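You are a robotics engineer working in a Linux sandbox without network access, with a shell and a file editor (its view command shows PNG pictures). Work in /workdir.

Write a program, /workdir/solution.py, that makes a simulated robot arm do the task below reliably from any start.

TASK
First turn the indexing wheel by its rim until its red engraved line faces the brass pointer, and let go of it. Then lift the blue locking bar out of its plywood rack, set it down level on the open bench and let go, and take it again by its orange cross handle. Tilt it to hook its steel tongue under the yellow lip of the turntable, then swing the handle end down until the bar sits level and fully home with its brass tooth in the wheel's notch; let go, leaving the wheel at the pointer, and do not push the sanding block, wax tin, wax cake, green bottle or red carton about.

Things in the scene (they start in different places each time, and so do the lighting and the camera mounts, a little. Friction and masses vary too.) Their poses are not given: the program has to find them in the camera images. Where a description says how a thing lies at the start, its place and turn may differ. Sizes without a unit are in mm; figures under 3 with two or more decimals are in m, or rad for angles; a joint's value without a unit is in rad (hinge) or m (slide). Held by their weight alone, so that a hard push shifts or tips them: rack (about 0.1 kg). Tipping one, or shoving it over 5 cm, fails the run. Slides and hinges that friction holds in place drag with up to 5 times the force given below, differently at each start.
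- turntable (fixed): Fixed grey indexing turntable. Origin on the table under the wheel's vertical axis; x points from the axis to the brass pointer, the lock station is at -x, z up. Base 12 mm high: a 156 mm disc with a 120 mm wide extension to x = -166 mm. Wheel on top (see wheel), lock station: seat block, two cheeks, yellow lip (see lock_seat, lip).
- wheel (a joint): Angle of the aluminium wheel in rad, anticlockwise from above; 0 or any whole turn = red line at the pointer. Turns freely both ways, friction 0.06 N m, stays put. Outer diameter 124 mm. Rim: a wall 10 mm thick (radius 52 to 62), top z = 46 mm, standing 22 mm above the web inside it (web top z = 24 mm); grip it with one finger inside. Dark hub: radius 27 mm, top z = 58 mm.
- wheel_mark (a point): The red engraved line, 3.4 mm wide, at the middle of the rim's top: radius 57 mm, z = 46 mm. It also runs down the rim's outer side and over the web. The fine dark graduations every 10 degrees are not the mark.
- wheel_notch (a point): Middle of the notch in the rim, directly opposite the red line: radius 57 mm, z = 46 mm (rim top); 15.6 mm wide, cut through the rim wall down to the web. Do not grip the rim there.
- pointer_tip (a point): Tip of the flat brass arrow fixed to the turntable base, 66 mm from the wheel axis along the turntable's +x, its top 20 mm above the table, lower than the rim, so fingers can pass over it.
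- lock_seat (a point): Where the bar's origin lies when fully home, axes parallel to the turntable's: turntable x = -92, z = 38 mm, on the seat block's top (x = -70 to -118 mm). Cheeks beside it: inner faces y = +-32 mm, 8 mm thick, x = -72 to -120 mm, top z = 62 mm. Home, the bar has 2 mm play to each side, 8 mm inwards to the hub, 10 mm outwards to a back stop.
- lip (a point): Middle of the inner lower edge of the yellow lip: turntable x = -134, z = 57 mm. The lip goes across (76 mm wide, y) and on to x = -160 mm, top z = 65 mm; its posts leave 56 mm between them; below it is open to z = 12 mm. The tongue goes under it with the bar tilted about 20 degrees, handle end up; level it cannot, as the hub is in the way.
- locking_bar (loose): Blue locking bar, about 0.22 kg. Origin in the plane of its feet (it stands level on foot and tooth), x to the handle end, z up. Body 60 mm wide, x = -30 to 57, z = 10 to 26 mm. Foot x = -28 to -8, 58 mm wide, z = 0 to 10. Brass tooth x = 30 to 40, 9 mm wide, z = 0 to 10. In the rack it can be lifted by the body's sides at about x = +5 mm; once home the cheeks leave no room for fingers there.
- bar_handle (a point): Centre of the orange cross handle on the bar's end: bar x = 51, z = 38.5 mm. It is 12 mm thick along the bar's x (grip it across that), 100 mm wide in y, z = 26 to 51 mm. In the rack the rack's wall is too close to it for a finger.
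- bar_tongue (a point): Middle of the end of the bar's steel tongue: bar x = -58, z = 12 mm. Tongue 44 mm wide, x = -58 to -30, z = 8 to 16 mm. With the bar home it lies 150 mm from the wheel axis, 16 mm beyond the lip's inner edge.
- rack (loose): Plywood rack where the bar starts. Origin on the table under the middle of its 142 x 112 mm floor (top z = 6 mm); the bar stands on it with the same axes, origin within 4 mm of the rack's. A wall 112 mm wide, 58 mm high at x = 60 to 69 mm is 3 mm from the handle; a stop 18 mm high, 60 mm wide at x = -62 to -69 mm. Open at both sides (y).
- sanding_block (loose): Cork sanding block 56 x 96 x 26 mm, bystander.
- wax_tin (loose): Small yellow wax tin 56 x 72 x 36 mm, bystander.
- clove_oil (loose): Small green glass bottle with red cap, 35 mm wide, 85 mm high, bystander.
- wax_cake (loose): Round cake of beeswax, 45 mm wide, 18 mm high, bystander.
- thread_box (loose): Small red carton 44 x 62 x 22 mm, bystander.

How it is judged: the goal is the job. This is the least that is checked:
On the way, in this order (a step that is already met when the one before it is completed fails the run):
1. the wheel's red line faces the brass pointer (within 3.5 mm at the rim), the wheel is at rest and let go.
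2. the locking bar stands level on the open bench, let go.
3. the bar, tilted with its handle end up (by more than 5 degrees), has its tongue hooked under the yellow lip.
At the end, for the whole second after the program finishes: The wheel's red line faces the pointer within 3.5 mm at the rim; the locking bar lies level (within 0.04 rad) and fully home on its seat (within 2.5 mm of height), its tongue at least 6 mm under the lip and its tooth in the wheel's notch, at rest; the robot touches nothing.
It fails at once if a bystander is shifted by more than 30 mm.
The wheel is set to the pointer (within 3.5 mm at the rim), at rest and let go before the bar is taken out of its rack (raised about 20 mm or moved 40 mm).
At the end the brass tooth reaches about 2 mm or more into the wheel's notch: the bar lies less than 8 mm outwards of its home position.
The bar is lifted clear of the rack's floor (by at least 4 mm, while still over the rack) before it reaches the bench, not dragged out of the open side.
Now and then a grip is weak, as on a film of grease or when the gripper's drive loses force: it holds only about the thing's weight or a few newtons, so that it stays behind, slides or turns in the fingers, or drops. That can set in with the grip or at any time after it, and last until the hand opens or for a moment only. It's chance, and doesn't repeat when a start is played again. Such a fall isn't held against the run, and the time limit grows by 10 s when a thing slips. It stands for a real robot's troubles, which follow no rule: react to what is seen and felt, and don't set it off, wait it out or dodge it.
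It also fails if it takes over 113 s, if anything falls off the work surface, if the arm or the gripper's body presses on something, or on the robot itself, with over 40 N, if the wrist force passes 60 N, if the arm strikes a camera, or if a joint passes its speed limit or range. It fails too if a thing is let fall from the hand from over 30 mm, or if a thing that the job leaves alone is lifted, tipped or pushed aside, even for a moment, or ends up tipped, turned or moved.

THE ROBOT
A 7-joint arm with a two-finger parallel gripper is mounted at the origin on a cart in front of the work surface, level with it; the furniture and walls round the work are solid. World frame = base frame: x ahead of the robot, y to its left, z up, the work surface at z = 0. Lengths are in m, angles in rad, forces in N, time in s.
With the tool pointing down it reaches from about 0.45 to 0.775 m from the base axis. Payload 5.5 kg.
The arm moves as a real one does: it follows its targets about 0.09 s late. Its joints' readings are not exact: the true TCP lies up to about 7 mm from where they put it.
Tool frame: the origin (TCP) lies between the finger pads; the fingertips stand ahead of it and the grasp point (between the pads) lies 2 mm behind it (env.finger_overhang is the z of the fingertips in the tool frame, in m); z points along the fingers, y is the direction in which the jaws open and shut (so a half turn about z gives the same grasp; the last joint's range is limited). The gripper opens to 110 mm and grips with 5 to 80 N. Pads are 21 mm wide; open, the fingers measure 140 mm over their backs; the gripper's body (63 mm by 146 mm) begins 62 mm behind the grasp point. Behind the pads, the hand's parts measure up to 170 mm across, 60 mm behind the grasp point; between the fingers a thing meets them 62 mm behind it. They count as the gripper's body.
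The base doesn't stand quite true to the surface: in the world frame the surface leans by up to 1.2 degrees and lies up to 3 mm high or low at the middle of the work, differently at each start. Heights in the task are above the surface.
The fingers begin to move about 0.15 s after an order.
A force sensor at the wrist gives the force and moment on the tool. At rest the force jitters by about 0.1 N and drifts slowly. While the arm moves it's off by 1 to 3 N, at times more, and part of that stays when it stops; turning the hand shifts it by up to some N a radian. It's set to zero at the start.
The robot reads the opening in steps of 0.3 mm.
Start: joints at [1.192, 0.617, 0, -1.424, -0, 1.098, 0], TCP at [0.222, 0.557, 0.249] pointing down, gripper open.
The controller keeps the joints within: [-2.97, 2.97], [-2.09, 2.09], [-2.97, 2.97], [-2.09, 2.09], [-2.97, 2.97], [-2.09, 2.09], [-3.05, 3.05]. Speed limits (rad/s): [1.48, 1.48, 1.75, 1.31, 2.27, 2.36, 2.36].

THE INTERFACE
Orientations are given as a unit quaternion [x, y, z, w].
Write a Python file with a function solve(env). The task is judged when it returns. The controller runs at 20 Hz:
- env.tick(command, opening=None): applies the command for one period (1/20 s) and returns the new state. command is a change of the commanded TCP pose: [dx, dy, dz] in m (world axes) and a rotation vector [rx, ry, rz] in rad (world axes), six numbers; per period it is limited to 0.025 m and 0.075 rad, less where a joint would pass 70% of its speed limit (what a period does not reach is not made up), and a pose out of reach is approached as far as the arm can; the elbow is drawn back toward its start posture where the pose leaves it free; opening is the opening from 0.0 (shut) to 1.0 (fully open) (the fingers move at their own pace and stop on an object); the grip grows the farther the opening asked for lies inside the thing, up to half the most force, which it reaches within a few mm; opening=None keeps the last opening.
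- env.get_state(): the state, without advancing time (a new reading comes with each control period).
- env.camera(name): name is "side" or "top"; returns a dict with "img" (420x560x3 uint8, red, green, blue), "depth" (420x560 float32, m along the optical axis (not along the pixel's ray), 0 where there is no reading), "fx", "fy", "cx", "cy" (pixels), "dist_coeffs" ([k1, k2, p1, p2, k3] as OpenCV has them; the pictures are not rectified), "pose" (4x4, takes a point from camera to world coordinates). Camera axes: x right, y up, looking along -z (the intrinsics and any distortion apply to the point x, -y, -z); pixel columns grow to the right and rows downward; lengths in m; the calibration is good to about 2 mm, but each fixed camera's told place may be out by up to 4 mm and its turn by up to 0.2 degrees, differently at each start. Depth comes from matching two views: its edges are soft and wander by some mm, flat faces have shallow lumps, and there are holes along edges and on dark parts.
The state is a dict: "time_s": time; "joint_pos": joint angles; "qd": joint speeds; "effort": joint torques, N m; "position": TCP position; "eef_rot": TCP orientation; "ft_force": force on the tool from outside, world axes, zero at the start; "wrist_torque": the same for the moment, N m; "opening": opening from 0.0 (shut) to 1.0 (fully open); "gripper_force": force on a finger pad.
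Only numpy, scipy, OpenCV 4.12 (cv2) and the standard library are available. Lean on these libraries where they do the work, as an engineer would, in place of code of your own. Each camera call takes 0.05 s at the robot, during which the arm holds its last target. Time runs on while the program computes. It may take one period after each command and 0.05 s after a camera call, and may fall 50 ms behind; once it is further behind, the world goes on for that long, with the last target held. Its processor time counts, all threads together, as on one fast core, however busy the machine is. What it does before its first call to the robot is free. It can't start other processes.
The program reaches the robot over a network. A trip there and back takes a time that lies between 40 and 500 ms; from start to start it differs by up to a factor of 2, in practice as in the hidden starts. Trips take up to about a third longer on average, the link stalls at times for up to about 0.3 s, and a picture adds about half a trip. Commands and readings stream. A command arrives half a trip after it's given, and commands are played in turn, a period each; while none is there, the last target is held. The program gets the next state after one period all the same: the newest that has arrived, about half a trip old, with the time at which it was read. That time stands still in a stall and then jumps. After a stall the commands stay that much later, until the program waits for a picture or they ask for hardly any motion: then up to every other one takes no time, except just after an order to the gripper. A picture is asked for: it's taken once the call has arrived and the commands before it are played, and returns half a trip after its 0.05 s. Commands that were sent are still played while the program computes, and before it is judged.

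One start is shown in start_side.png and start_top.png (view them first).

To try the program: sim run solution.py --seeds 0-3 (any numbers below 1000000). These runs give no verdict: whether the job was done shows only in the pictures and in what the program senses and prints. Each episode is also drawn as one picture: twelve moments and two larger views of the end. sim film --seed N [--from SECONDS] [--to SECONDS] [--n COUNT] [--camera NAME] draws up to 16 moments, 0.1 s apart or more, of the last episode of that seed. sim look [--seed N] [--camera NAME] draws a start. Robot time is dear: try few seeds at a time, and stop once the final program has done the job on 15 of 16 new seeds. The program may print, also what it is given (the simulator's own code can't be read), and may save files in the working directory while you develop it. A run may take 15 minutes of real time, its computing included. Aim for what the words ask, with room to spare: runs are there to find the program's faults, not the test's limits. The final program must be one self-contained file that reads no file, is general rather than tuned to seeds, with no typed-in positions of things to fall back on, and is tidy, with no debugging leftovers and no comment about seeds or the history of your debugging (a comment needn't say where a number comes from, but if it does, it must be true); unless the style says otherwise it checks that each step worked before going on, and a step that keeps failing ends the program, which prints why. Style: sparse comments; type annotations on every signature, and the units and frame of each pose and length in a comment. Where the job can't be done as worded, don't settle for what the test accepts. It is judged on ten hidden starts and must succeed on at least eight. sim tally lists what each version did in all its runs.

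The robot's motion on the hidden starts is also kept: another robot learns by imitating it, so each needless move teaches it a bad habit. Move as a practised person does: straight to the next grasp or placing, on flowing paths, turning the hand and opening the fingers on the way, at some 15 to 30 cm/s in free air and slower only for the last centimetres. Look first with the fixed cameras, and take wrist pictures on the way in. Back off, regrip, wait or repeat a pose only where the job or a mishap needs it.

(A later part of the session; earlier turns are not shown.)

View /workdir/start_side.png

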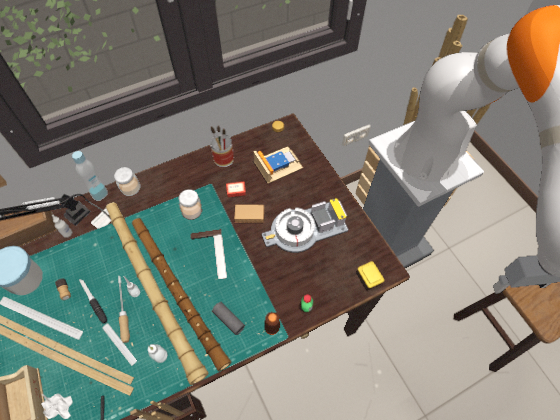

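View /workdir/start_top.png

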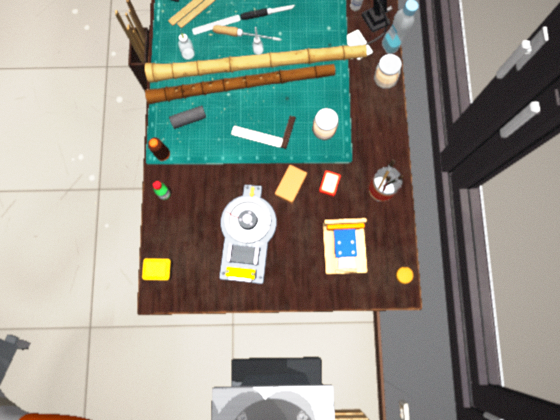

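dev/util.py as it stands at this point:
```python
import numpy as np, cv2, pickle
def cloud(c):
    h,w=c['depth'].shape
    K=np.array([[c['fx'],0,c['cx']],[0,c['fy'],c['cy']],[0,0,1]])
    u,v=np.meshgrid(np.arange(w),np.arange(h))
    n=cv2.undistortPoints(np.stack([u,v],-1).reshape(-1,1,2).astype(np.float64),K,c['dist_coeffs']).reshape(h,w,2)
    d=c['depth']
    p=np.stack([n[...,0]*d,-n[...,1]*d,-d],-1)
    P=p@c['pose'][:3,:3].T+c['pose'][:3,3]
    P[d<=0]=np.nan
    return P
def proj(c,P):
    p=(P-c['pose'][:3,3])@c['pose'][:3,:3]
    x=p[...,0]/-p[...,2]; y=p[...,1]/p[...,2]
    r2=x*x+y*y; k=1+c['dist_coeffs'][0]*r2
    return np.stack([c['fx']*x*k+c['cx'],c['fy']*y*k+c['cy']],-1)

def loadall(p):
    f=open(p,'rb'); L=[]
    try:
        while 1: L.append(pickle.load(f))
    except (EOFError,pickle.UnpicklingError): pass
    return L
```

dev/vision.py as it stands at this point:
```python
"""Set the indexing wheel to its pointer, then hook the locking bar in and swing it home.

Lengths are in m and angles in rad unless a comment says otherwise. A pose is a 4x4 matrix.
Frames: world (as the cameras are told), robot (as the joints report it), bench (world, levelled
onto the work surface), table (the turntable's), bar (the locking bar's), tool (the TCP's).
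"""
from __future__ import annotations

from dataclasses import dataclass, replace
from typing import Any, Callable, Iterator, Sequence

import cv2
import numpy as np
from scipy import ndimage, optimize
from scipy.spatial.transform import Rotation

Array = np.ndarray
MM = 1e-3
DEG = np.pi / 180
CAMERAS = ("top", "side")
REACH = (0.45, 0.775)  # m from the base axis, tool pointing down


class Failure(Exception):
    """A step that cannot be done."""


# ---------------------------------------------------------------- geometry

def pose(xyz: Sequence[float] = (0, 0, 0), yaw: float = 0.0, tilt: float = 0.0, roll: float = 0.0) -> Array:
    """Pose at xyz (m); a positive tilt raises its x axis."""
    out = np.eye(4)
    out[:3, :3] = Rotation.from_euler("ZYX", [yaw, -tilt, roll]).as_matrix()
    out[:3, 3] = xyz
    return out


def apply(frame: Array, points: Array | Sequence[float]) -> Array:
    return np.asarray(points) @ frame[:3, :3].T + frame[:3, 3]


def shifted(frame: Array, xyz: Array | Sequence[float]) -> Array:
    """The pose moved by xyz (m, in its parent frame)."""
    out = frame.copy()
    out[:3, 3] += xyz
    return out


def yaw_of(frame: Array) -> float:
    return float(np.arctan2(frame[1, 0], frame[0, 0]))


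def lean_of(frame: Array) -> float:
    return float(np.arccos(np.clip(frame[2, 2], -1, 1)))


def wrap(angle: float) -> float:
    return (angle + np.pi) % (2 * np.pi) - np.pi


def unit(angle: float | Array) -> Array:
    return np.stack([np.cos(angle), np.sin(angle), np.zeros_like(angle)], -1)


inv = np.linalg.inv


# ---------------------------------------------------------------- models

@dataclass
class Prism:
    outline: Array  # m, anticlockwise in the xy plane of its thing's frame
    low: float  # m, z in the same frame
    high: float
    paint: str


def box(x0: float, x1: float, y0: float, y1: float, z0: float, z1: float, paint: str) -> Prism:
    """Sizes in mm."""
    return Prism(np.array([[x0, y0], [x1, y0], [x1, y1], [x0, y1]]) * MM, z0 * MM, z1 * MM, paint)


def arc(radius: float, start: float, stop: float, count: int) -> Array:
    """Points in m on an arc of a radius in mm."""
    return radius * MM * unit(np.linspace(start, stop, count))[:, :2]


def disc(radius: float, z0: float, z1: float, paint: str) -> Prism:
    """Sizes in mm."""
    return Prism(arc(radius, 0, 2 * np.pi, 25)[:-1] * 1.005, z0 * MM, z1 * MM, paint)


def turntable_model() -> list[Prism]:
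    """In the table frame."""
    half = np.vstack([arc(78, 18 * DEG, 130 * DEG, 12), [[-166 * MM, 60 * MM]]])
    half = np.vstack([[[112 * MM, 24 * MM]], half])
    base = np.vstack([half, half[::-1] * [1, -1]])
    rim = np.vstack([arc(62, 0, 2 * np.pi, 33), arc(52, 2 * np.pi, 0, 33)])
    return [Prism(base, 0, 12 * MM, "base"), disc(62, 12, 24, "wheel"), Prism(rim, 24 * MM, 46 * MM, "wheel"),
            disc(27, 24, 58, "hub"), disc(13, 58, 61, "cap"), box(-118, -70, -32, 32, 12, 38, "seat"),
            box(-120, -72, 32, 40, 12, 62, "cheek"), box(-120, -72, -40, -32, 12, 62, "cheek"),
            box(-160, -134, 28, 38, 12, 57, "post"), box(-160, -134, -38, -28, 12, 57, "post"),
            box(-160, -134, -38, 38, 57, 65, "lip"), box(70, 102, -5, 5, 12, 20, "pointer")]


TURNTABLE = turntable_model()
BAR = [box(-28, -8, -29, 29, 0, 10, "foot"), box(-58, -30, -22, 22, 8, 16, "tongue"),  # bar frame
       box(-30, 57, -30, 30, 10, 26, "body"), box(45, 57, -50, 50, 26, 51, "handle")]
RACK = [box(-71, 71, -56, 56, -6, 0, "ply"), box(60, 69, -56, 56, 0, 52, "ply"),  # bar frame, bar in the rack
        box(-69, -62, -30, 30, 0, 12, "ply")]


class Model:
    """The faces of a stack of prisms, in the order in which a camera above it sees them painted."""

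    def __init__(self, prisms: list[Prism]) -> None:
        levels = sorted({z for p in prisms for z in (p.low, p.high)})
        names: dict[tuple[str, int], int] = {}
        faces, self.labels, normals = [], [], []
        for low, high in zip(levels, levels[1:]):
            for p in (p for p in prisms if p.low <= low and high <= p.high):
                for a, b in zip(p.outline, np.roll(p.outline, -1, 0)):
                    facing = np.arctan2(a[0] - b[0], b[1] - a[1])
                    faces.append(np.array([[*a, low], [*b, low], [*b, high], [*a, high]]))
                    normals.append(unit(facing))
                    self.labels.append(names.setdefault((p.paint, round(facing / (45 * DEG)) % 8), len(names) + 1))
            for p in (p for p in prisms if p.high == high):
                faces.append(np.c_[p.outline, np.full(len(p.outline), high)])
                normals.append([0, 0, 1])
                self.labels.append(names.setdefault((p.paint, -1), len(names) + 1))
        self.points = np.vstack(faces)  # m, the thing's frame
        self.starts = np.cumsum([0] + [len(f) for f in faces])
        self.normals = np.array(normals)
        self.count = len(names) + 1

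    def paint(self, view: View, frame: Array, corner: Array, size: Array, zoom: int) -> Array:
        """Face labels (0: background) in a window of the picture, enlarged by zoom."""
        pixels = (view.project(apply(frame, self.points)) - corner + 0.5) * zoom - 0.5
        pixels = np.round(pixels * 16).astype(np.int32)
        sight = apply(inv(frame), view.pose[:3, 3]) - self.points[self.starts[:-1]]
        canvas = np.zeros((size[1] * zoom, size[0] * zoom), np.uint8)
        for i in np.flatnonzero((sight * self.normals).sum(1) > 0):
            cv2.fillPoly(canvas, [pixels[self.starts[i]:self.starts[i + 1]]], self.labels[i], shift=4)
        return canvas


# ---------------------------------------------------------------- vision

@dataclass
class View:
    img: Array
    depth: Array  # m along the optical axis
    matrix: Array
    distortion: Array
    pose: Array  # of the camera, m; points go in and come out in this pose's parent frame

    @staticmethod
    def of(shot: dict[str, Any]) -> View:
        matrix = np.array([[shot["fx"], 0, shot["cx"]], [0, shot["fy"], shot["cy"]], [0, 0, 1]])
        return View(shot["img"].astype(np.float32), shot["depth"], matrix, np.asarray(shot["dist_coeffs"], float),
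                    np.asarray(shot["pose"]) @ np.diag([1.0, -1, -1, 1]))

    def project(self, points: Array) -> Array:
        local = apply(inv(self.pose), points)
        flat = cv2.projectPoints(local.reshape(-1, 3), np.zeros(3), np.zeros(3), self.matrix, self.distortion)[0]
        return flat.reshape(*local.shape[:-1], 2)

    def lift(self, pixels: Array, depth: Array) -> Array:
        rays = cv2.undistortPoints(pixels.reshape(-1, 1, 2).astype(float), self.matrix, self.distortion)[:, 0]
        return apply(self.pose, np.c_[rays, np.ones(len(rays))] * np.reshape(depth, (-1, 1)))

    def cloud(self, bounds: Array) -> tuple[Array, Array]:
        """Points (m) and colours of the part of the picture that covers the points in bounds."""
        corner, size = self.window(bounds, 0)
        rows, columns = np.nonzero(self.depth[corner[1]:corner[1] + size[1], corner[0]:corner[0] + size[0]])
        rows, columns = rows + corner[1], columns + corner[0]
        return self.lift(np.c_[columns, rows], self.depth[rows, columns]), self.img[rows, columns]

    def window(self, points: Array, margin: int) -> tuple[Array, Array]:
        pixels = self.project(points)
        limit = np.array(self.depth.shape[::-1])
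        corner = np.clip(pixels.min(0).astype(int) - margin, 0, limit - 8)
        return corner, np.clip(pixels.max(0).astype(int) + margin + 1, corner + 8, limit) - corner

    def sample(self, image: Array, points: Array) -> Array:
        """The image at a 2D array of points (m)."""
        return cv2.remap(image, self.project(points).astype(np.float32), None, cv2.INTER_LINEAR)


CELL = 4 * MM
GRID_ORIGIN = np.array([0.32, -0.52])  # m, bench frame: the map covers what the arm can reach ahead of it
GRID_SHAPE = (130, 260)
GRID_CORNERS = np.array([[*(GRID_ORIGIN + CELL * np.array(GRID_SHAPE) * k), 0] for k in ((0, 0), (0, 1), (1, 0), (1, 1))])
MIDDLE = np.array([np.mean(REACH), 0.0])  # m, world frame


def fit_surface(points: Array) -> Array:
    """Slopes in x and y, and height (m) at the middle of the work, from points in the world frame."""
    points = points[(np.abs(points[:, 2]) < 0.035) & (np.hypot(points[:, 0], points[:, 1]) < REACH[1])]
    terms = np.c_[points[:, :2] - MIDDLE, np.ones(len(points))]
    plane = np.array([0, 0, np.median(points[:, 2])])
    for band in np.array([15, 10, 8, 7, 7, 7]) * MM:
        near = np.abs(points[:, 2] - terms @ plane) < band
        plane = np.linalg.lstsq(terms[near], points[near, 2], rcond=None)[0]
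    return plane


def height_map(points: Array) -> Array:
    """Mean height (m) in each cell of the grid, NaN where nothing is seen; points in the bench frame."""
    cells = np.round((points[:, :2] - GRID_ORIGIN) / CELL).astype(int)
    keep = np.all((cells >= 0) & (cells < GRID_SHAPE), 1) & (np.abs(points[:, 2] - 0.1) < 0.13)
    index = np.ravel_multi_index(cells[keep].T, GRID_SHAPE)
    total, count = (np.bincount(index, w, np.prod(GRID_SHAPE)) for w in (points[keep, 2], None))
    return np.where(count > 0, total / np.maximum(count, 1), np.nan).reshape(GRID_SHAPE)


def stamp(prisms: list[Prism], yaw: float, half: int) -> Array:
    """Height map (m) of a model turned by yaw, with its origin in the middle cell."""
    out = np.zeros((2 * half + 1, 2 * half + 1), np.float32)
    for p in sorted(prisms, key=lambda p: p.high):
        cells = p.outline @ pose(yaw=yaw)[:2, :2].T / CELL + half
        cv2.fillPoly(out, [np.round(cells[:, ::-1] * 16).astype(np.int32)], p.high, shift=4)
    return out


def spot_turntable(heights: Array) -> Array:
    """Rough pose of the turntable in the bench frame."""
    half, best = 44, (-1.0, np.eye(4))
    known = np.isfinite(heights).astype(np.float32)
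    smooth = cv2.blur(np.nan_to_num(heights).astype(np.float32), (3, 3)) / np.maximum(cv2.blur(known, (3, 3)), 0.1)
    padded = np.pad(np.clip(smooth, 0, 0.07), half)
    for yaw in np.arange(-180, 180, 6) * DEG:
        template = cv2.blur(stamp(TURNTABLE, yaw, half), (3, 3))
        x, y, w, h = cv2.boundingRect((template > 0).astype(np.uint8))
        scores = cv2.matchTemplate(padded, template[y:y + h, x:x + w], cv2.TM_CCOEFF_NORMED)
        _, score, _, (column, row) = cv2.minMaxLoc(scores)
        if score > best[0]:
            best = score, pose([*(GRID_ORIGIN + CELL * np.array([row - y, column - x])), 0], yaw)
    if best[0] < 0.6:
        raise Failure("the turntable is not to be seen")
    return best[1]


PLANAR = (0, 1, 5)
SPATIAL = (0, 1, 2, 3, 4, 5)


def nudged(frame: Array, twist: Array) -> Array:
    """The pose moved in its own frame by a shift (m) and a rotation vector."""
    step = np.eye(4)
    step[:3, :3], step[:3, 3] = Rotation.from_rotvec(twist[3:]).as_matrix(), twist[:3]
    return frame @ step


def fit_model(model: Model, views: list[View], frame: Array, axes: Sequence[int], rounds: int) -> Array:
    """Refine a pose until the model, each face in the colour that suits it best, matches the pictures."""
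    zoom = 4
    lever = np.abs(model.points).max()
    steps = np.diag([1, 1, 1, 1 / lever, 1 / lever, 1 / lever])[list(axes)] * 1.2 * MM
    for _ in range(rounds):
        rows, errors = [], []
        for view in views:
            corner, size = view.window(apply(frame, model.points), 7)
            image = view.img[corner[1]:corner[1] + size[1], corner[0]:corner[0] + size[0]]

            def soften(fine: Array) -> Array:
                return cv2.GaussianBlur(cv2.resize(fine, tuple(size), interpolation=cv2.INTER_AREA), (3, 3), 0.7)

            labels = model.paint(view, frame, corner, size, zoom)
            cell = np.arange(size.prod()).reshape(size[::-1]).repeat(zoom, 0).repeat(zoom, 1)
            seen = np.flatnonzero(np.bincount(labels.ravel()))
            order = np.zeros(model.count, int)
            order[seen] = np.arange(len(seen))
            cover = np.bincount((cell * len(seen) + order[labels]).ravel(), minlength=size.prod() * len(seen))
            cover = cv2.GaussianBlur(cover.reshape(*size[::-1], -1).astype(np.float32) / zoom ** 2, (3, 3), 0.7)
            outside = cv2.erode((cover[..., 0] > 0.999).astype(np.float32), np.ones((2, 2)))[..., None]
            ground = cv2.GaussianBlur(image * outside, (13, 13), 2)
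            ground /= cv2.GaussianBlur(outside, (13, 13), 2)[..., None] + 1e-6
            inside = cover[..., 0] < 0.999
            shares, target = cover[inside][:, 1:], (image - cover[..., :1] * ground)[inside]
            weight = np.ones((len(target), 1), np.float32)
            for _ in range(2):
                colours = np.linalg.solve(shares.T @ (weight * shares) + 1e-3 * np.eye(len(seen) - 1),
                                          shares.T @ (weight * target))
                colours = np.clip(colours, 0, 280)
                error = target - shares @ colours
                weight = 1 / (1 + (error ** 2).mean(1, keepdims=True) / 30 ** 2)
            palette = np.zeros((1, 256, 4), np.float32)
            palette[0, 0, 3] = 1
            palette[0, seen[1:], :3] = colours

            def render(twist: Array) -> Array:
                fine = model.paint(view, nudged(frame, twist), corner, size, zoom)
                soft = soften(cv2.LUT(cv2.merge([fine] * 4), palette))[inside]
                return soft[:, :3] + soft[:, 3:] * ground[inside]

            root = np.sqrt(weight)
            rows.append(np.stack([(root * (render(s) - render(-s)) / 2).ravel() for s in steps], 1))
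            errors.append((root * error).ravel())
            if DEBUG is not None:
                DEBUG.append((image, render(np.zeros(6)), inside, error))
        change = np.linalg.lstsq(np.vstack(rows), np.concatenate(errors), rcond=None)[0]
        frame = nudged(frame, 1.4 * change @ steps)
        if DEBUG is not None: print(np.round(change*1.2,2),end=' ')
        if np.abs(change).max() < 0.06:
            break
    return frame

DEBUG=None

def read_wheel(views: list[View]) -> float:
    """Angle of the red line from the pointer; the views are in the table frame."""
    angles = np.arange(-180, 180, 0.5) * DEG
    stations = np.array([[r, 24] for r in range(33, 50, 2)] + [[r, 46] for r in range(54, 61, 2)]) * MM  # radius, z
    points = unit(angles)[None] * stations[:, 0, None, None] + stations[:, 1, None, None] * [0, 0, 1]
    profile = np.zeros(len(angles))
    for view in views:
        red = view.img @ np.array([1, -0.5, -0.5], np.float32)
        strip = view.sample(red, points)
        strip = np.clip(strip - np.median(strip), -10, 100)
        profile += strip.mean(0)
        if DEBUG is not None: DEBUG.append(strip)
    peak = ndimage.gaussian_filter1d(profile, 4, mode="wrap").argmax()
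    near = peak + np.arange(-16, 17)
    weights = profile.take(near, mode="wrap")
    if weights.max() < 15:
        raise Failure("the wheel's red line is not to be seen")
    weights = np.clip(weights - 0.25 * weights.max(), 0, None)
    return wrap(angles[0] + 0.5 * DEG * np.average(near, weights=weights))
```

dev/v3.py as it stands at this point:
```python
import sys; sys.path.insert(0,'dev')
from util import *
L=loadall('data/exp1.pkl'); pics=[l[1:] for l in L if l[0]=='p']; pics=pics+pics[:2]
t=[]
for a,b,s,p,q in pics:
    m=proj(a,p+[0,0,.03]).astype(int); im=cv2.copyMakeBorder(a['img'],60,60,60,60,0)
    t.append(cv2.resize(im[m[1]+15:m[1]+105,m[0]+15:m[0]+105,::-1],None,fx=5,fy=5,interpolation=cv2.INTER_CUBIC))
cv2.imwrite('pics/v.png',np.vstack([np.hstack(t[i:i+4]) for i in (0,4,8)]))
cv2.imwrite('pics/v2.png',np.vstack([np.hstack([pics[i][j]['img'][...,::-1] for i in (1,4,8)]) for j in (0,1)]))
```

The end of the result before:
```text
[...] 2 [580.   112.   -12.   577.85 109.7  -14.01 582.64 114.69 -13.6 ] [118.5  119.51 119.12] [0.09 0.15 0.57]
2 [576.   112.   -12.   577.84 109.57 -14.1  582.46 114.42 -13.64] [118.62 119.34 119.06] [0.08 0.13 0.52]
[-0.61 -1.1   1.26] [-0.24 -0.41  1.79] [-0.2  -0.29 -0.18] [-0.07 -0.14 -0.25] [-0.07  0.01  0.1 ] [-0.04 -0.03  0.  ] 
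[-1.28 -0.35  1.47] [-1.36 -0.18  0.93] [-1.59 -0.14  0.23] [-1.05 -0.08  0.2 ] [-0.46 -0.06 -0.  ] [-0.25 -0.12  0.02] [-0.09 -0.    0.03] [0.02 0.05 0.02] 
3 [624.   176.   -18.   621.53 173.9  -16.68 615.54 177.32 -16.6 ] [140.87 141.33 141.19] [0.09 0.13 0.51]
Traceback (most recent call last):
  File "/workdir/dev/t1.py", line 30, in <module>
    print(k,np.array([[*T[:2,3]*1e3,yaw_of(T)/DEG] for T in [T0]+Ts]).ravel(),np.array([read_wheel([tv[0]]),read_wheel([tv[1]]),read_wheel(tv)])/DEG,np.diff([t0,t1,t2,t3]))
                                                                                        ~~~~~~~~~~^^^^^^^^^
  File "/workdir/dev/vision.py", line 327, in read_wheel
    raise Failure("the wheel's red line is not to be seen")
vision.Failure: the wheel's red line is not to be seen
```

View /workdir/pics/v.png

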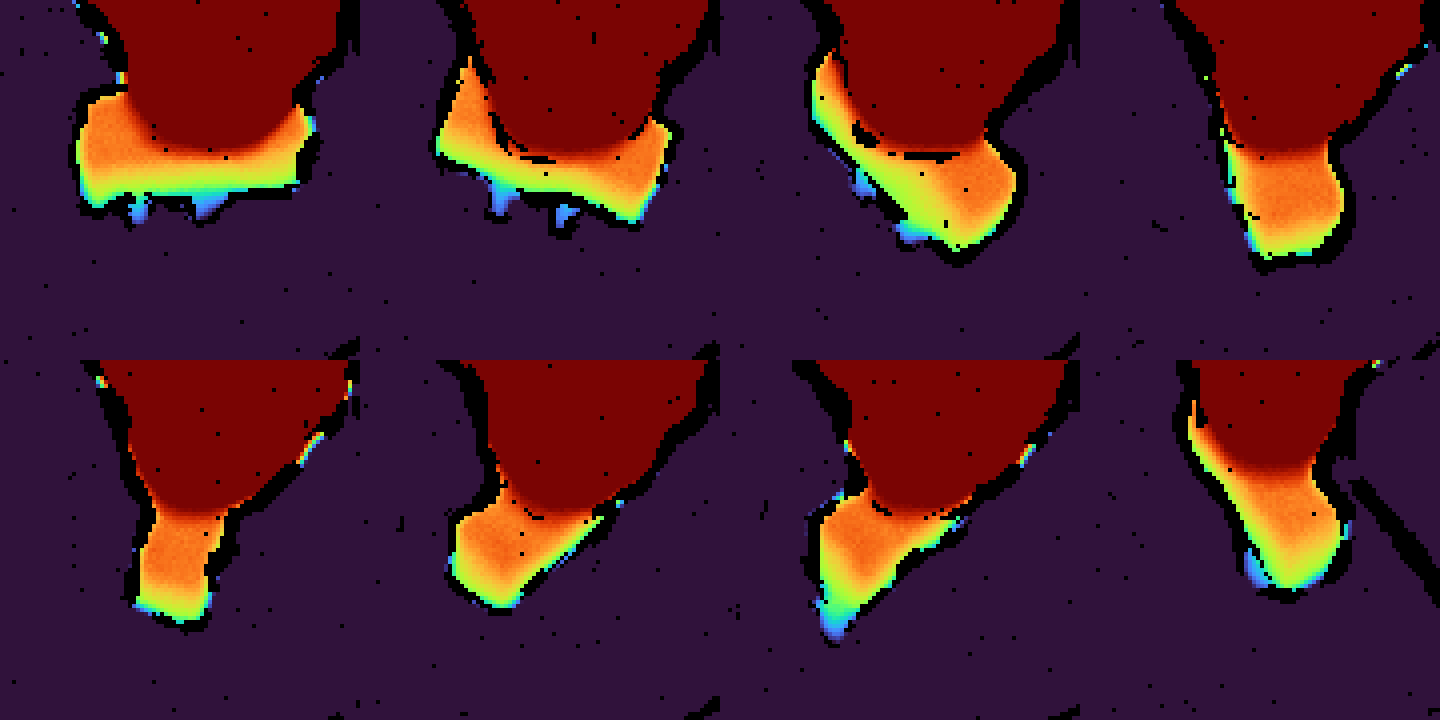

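```bash
cd /workdir; sed -i 's/weights.max() < 15/weights.max() < 8/' dev/vision.py; export OMP_NUM_THREADS=1 OPENBLAS_NUM_THREADS=1; python3 dev/t1.py 1 | grep -v '^\['
```

View /workdir/pics/v.png

```text
0 [608.    84.     6.   607.12  80.96   3.02 608.12  83.59   2.69] [66.52 67.66 67.3 ] [0.11 0.16 0.42]
0 [608.    80.     0.   607.13  80.92   2.98 608.09  83.61   2.71] [66.55 67.54 67.23] [0.1  0.15 0.4 ]
1 [588.   188.    18.   585.28 183.9   15.47 587.7  179.08  15.25] [89.08 89.15 89.12] [0.11 0.16 0.47]
1 [588.   188.    18.   585.25 183.97  15.5  587.71 179.06  15.32] [89.02 89.11 89.06] [0.11 0.15 0.49]
2 [580.   112.   -12.   577.85 109.7  -14.01 582.64 114.69 -13.6 ] [118.5  119.51 119.12] [0.1  0.16 0.6 ]
2 [576.   112.   -12.   577.84 109.57 -14.1  582.46 114.42 -13.64] [118.62 119.34 119.06] [0.09 0.14 0.49]
3 [624.   176.   -18.   621.53 173.9  -16.68 615.54 177.32 -16.6 ] [140.87 141.33 141.19] [0.11 0.14 0.49]
Traceback (most recent call last):
  File "/workdir/dev/t1.py", line 30, in <module>
    print(k,np.array([[*T[:2,3]*1e3,yaw_of(T)/DEG] for T in [T0]+Ts]).ravel(),np.array([read_wheel([tv[0]]),read_wheel([tv[1]]),read_wheel(tv)])/DEG,np.diff([t0,t1,t2,t3]))
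                                                                                        ~~~~~~~~~~^^^^^^^^^
  File "/workdir/dev/vision.py", line 327, in read_wheel
    raise Failure("the wheel's red line is not to be seen")
vision.Failure: the wheel's red line is not to be seen
```

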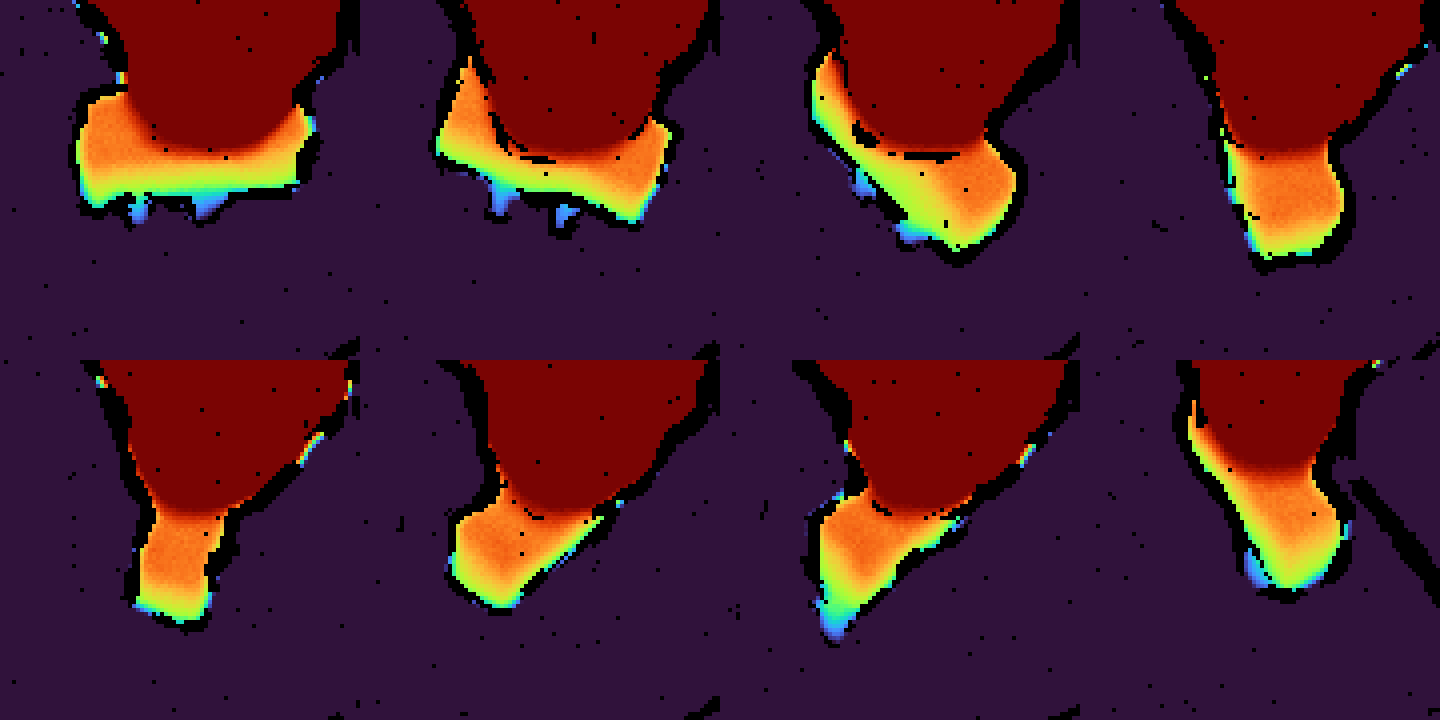

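```bash
cd /workdir; export OMP_NUM_THREADS=1 OPENBLAS_NUM_THREADS=1; sed -i 's/weights.max() < 8/weights.max() < 0/; s/    if best\[0\] < 0.6:/    print("score",round(best[0],2),end=" ")\n    if best[0] < 0.6:/' dev/vision.py;  python3 dev/t1.py 1 | grep -v '^\[' | cut -c1-170 | grep -v 'score.*\] \[.*\] \[.*\] \[.*\] \['
```

```text
0 [608.    84.     6.   607.12  80.96   3.02 608.12  83.59   2.69] [66.52 67.66 67.3 ] [0.1  0.13 0.31]
score 0.92 0 [608.    80.     0.   607.13  80.92   2.98 608.09  83.61   2.71] [66.55 67.54 67.23] [0.07 0.14 0.36]
1 [588.   188.    18.   585.28 183.9   15.47 587.7  179.08  15.25] [89.08 89.15 89.12] [0.09 0.14 0.45]
score 0.94 1 [588.   188.    18.   585.25 183.97  15.5  587.71 179.06  15.32] [89.02 89.11 89.06] [0.1  0.14 0.48]
2 [580.   112.   -12.   577.85 109.7  -14.01 582.64 114.69 -13.6 ] [118.5  119.51 119.12] [0.09 0.13 0.53]
score 0.94 2 [576.   112.   -12.   577.84 109.57 -14.1  582.46 114.42 -13.64] [118.62 119.34 119.06] [0.09 0.13 0.49]
3 [624.   176.   -18.   621.53 173.9  -16.68 615.54 177.32 -16.6 ] [140.87 141.33 141.19] [0.08 0.15 0.5 ]
score 1.0 3 [ 604.    440.   -180.    606.87  441.57 -178.32  610.31  441.9   178.01] [-146.67   92.97  176.76] [0.09 0.15 0.56]
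4 [536.    72.   -18.   535.32  75.28 -14.53 539.55  72.76 -14.37] [119.48 119.74 119.63] [0.09 0.14 0.45]
score 1.0 4 [ 600.    456.   -138.    602.43  449.44 -139.    604.5   459.22 -139.57] [-135.3    30.33   17.6 ] [0.09 0.14 0.56]
5 [ 792.    432.   -168.    788.38  435.01 -167.32  790.19  442.86 -167.58] [-137.88   -0.42 -137.32] [0.08 0.15 0.6 ]
score 0.98 5 [ 928.   -300.    -96.    929.85 -301.65  -98.25  928.41 -290.69  -92.01] [ -82.9  -168.82 -166.82] [0.08 0.12 0.35]
```

```bash
cd /workdir; export OMP_NUM_THREADS=1 OPENBLAS_NUM_THREADS=1; python3 - <<'EOF'
s=open('dev/vision.py').read()
s=s.replace('''        scores = cv2.matchTemplate(padded, template[y:y + h, x:x + w], cv2.TM_CCOEFF_NORMED)
        _, score, _, (column, row) = cv2.minMaxLoc(scores)
''','''        misfit, _, (column, row), _ = cv2.minMaxLoc(cv2.matchTemplate(padded, template[y:y + h, x:x + w], cv2.TM_SQDIFF))
        score = 1 - misfit / (template ** 2).sum()
''')
open('dev/vision.py','w').write(s)
EOF
python3 dev/t1.py 1 | grep -v '^\[' | cut -c1-170 | grep -v 'score.*\] \[.*\] \[.*\] \[.*\] \['
```

View /workdir/pics/v.png

```text
0 [608.    84.     6.   607.12  80.96   3.02 608.12  83.59   2.69] [66.52 67.66 67.3 ] [0.1  0.16 0.43]
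score 0.92 0 [608.    80.     0.   607.13  80.92   2.98 608.09  83.61   2.71] [66.55 67.54 67.23] [0.1  0.16 0.38]
1 [588.   184.    12.   585.31 183.92  15.42 587.68 179.1   15.29] [89.17 89.08 89.13] [0.1  0.16 0.5 ]
score 0.93 1 [588.   184.    12.   585.33 183.91  15.45 587.7  179.07  15.31] [89.15 89.1  89.13] [0.1  0.15 0.48]
2 [580.   112.   -12.   577.85 109.7  -14.01 582.64 114.69 -13.6 ] [118.5  119.51 119.12] [0.1  0.16 0.56]
score 0.94 2 [576.   112.   -12.   577.84 109.57 -14.1  582.46 114.42 -13.64] [118.62 119.34 119.06] [0.09 0.16 0.52]
3 [624.   176.   -18.   621.53 173.9  -16.68 615.54 177.32 -16.6 ] [140.87 141.33 141.19] [0.08 0.13 0.49]
score 0.95 3 [624.   176.   -18.   621.66 173.9  -16.67 615.51 177.18 -16.58] [140.87 141.31 141.18] [0.09 0.15 0.38]
4 [540.    80.   -12.   535.38  75.23 -14.6  539.5   72.76 -14.38] [119.61 119.69 119.64] [0.1  0.18 0.47]
score 0.95 4 [536.    72.   -18.   535.37  75.26 -14.61 539.51  72.78 -14.45] [119.63 119.81 119.72] [0.08 0.14 0.36]
5 [528.   148.    -6.   526.42 144.92  -7.43 527.48 145.75  -7.44] [62.59 63.51 63.36] [0.1  0.18 0.4 ]
score 0.96 5 [528.   148.    -6.   526.55 145.03  -7.41 527.4  145.69  -7.41] [62.55 63.43 63.3 ] [0.08 0.13 0.27]
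```

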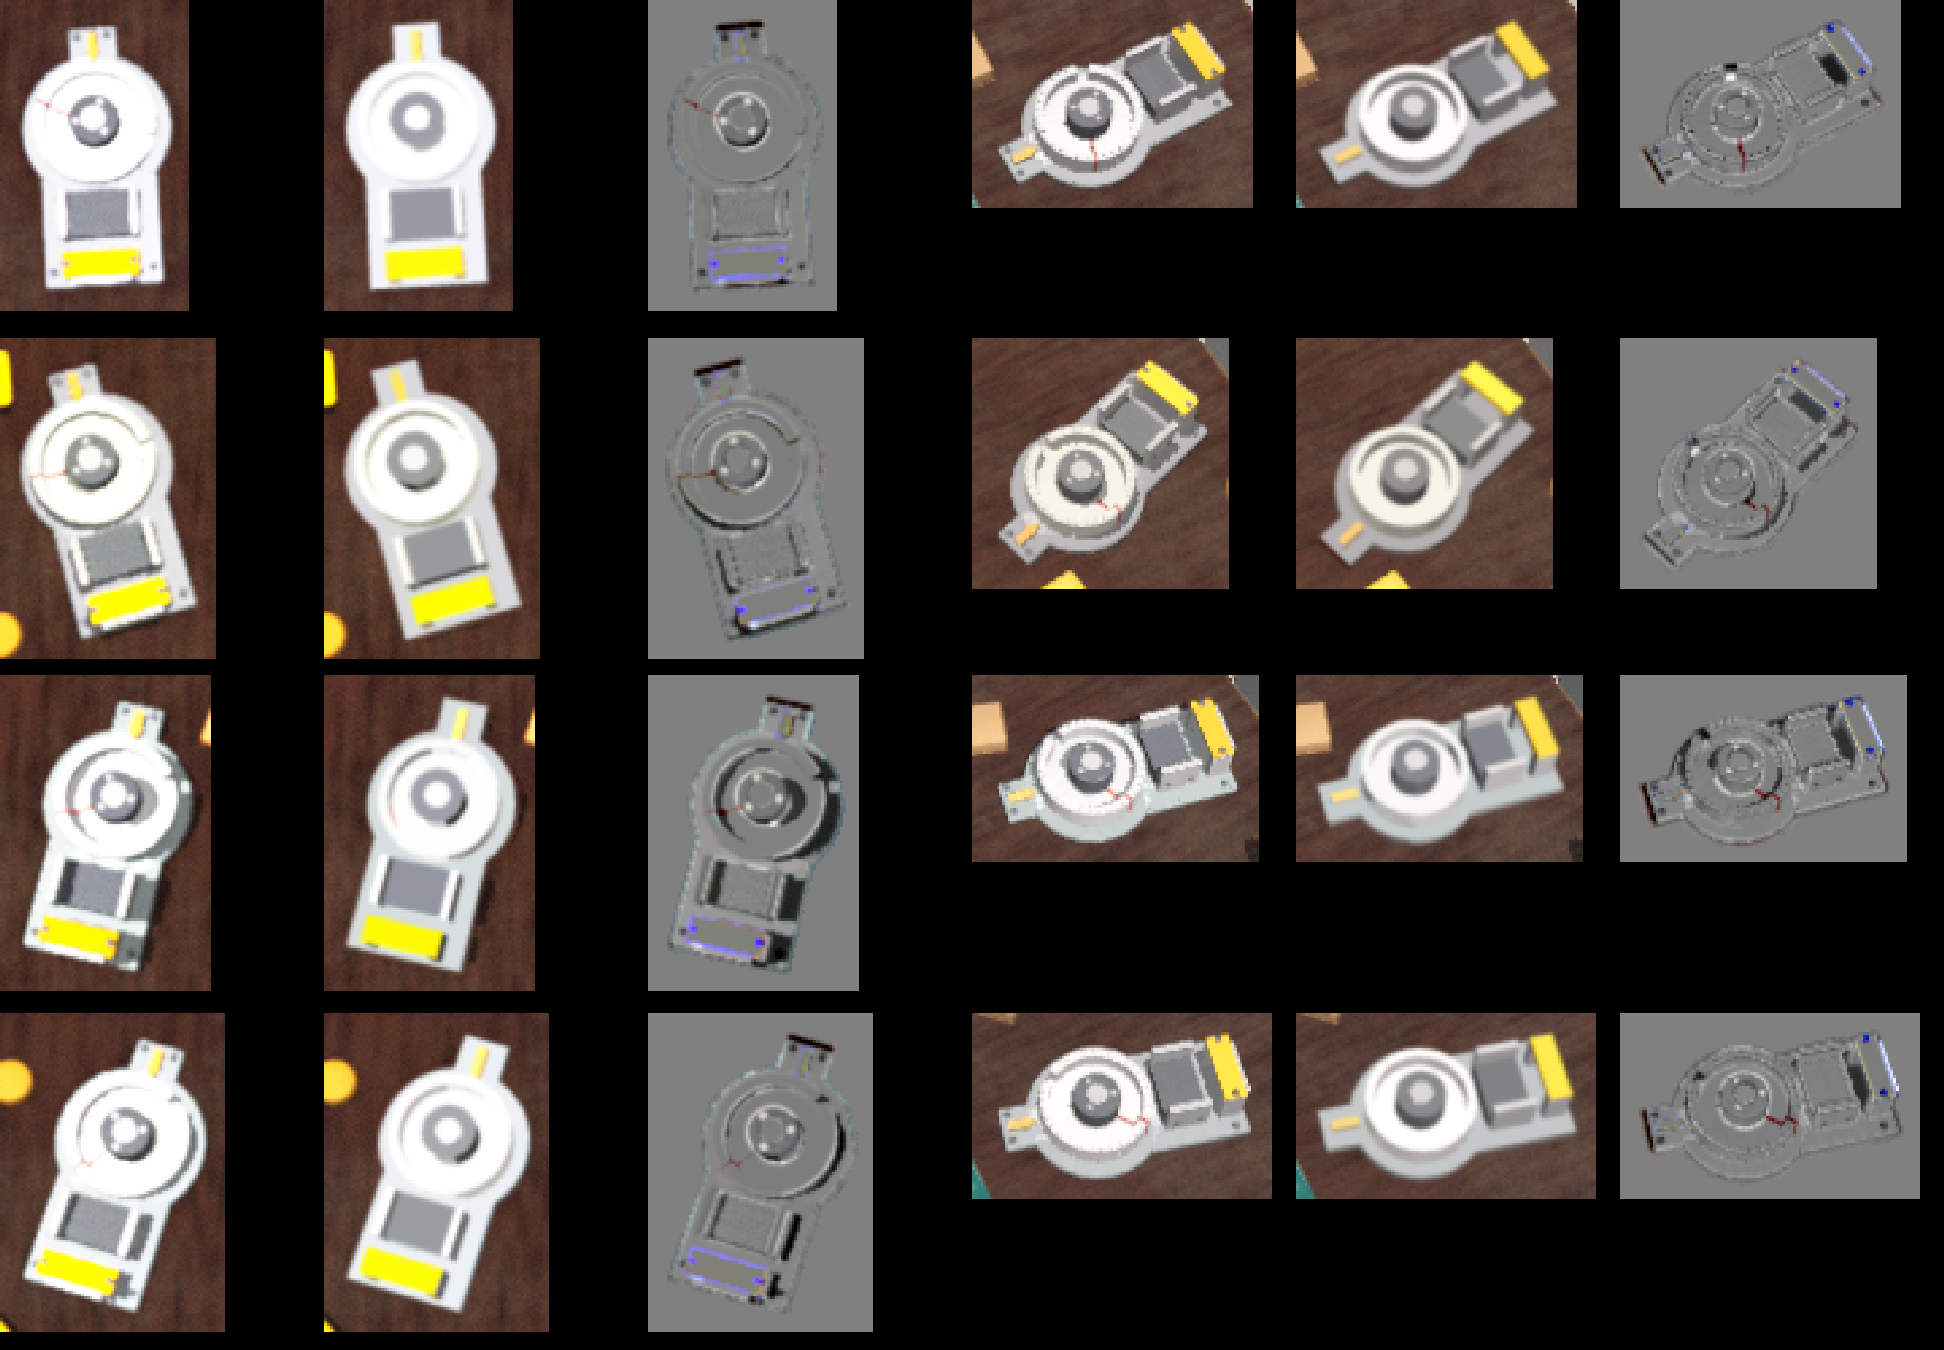

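```bash
cd /workdir; export OMP_NUM_THREADS=1 OPENBLAS_NUM_THREADS=1; sed -i 's/\[\[112 \* MM, 24 \* MM\]\]/[[108 * MM, 24 * MM]]/; /print("score"/d; s/weights.max() < 0/weights.max() < 15/' dev/vision.py
cat >> dev/vision.py <<'EOF'


HAND = np.array([[-25, -73, -138], [25, 73, -66]]) * MM  # tool frame: corners of the gripper's housing


def hand_edges(view: View, tool: Array) -> tuple[Array, Array]:
    """Points (m) along the housing's edges that face the camera, and each edge's direction."""
    eye = apply(inv(tool), view.pose[:3, 3])
    points, directions = [], []
    for along in range(3):
        a, b = (along + 1) % 3, (along + 2) % 3
        for i, j in ((0, 0), (0, 1), (1, 0), (1, 1)):
            if (eye[a] - HAND[i, a]) * (2 * i - 1) > 0 or (eye[b] - HAND[j, b]) * (2 * j - 1) > 0:
                line = np.zeros((24 if along != 1 else 48, 3))
                line[:, along] = np.linspace(HAND[0, along] + 4 * MM, HAND[1, along] - 4 * MM, len(line))
                line[:, a], line[:, b] = HAND[i, a], HAND[j, b]
                points.append(apply(tool, line))
                directions.append(np.tile(tool[:3, along], (len(line), 1)))
    return np.vstack(points), np.vstack(directions)


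def edge_score(view, tool, shifts):
    points, directions = hand_edges(view, tool)
    pixels = view.project(points)
    nearest = cv2.erode(np.where(view.depth > 0, view.depth, 9).astype(np.float32), np.ones((5, 5)))
    top = view.lift(pixels, nearest[tuple(np.round(pixels).astype(int).T[::-1])])
    clear = apply(inv(tool), top)[:, 2] > HAND[0, 2] - 20 * MM
    tangent = (view.project(points + MM * directions) - pixels)[clear]
    normal = tangent[:, ::-1] * [1, -1] / np.linalg.norm(tangent, axis=1, keepdims=True)
    image = np.log(cv2.GaussianBlur(view.img, (3, 3), 0.6) + 30)
    at = (pixels[clear] + shifts[:, None]).astype(np.float32)
    side = (0.8 * normal).astype(np.float32)
    step = cv2.remap(image, at + side, None, cv2.INTER_CUBIC) - cv2.remap(image, at - side, None, cv2.INTER_CUBIC)
    return np.sqrt(np.abs(step).mean(2) + 0.02).mean(1), pixels[clear]
EOF
cat > dev/t2.py <<'EOF'
import sys,time; sys.path.insert(0,'dev')
import pickle, vision as V
from vision import *
from util import loadall
np.set_printoptions(suppress=True,precision=2,linewidth=200)
L=loadall('data/exp1.pkl'); pics=[l[1:] for l in L if l[0]=='p'][1:9]
data=[]
for a,b,s,p,q in pics:
    v=View.of(a); pl=fit_surface(v.cloud(GRID_CORNERS)[0]); v.depth=v.depth*v.pose[2,3]/(v.pose[2,3]-pl[2])
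    T=np.eye(4); T[:3,:3]=Rotation.from_quat(s['eef_rot']).as_matrix(); T[:3,3]=s['position']; data.append((v,T))
    P=apply(inv(T),v.cloud(apply(T,[[x,y,z] for x in (-.05,.05) for y in (-.09,.09) for z in (-.15,0)]))[0])
    m=(abs(P[:,0])<.014)&(abs(P[:,1])>.048)&(abs(P[:,1])<.064)&(abs(P[:,2]+.138)<.015)
    print('top z',np.median(P[m,2])*1e3,m.sum(),pl[2]*1e3)
def cost(x):
    V.HAND=np.array([[-x[0],-x[1],-x[2]],[x[0],x[1],-x[3]]])*MM
    return -sum(edge_score(v,T,np.array([x[4:6]*.3]))[0][0] for v,T in data[:7])
g=np.stack(np.meshgrid(np.arange(-5,5.01,.25),np.arange(-5,5.01,.25)),-1).reshape(-1,2)
for w in (25,31.5):
    V.HAND[:,0]=[-w*MM,w*MM]
    sc=sum(edge_score(v,T,g)[0] for v,T in data[:7]); s0=g[sc.argmax()]
    r=optimize.minimize(cost,[w,73,138,66,*s0/.3],method='Nelder-Mead',options=dict(initial_simplex=np.r_[w,73,138,66,s0/.3]+np.vstack([np.zeros(6),3*np.eye(6)]),maxfev=350)); print(r.x,r.fun)
    if w==25: best=r
    elif r.fun<best.fun: best=r
cost(best.x); t=[]
for v,T in data:
    sc,px=edge_score(v,T,g); s0=g[sc.argmax()]; print(s0,sc.max(),np.sort(sc[np.linalg.norm(g-s0,axis=1)>1.5])[-1])
    m=px.mean(0).astype(int)-40; im=cv2.resize(v.img[m[1]:m[1]+80,m[0]:m[0]+80,::-1].astype(np.uint8),None,fx=6,fy=6,interpolation=cv2.INTER_CUBIC)
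    for p in px: cv2.circle(im,tuple(np.round((p+s0-m+.5)*6-.5).astype(int)),1,(0,255,0),-1)
    t.append(im)
cv2.imwrite('pics/v.png',np.vstack([np.hstack(t[:4]),np.hstack(t[4:])]))
EOF
python3 dev/t2.py
```

View /workdir/pics/v.png

```text
top z -139.45168553196592 65 -0.13584172983322393
top z -139.1892252436186 66 -0.1001883612400814
top z -139.9142780696641 59 -0.11011633630184418
top z -140.40105753266926 66 -0.3645306809533406
top z -139.1742177710824 62 -0.0659244589344979
top z -137.6868970911539 51 -0.15453707186929944
top z -140.56595238574243 62 0.12175430526854297
top z -135.15547216216098 38 -0.1139869947094709
[ 24.23  73.27 136.72  68.49  -1.06   3.47] -3.5438551902770996
[ 24.19  73.25 138.22  70.45  -1.22   4.41] -3.545400381088257
[-0.5   1.25] 0.555014 0.47601965
[-0.5   1.25] 0.61558044 0.5309574
[-0.25  1.5 ] 0.52155745 0.44749418
[-0.5  1.5] 0.5191647 0.43253064
[-0.25  1.5 ] 0.555661 0.4935893
[-0.25  1.  ] 0.40118736 0.3960016
[-0.25  1.25] 0.39184153 0.38185045
[-1.25  0.75] 0.45929098 0.3818647
```

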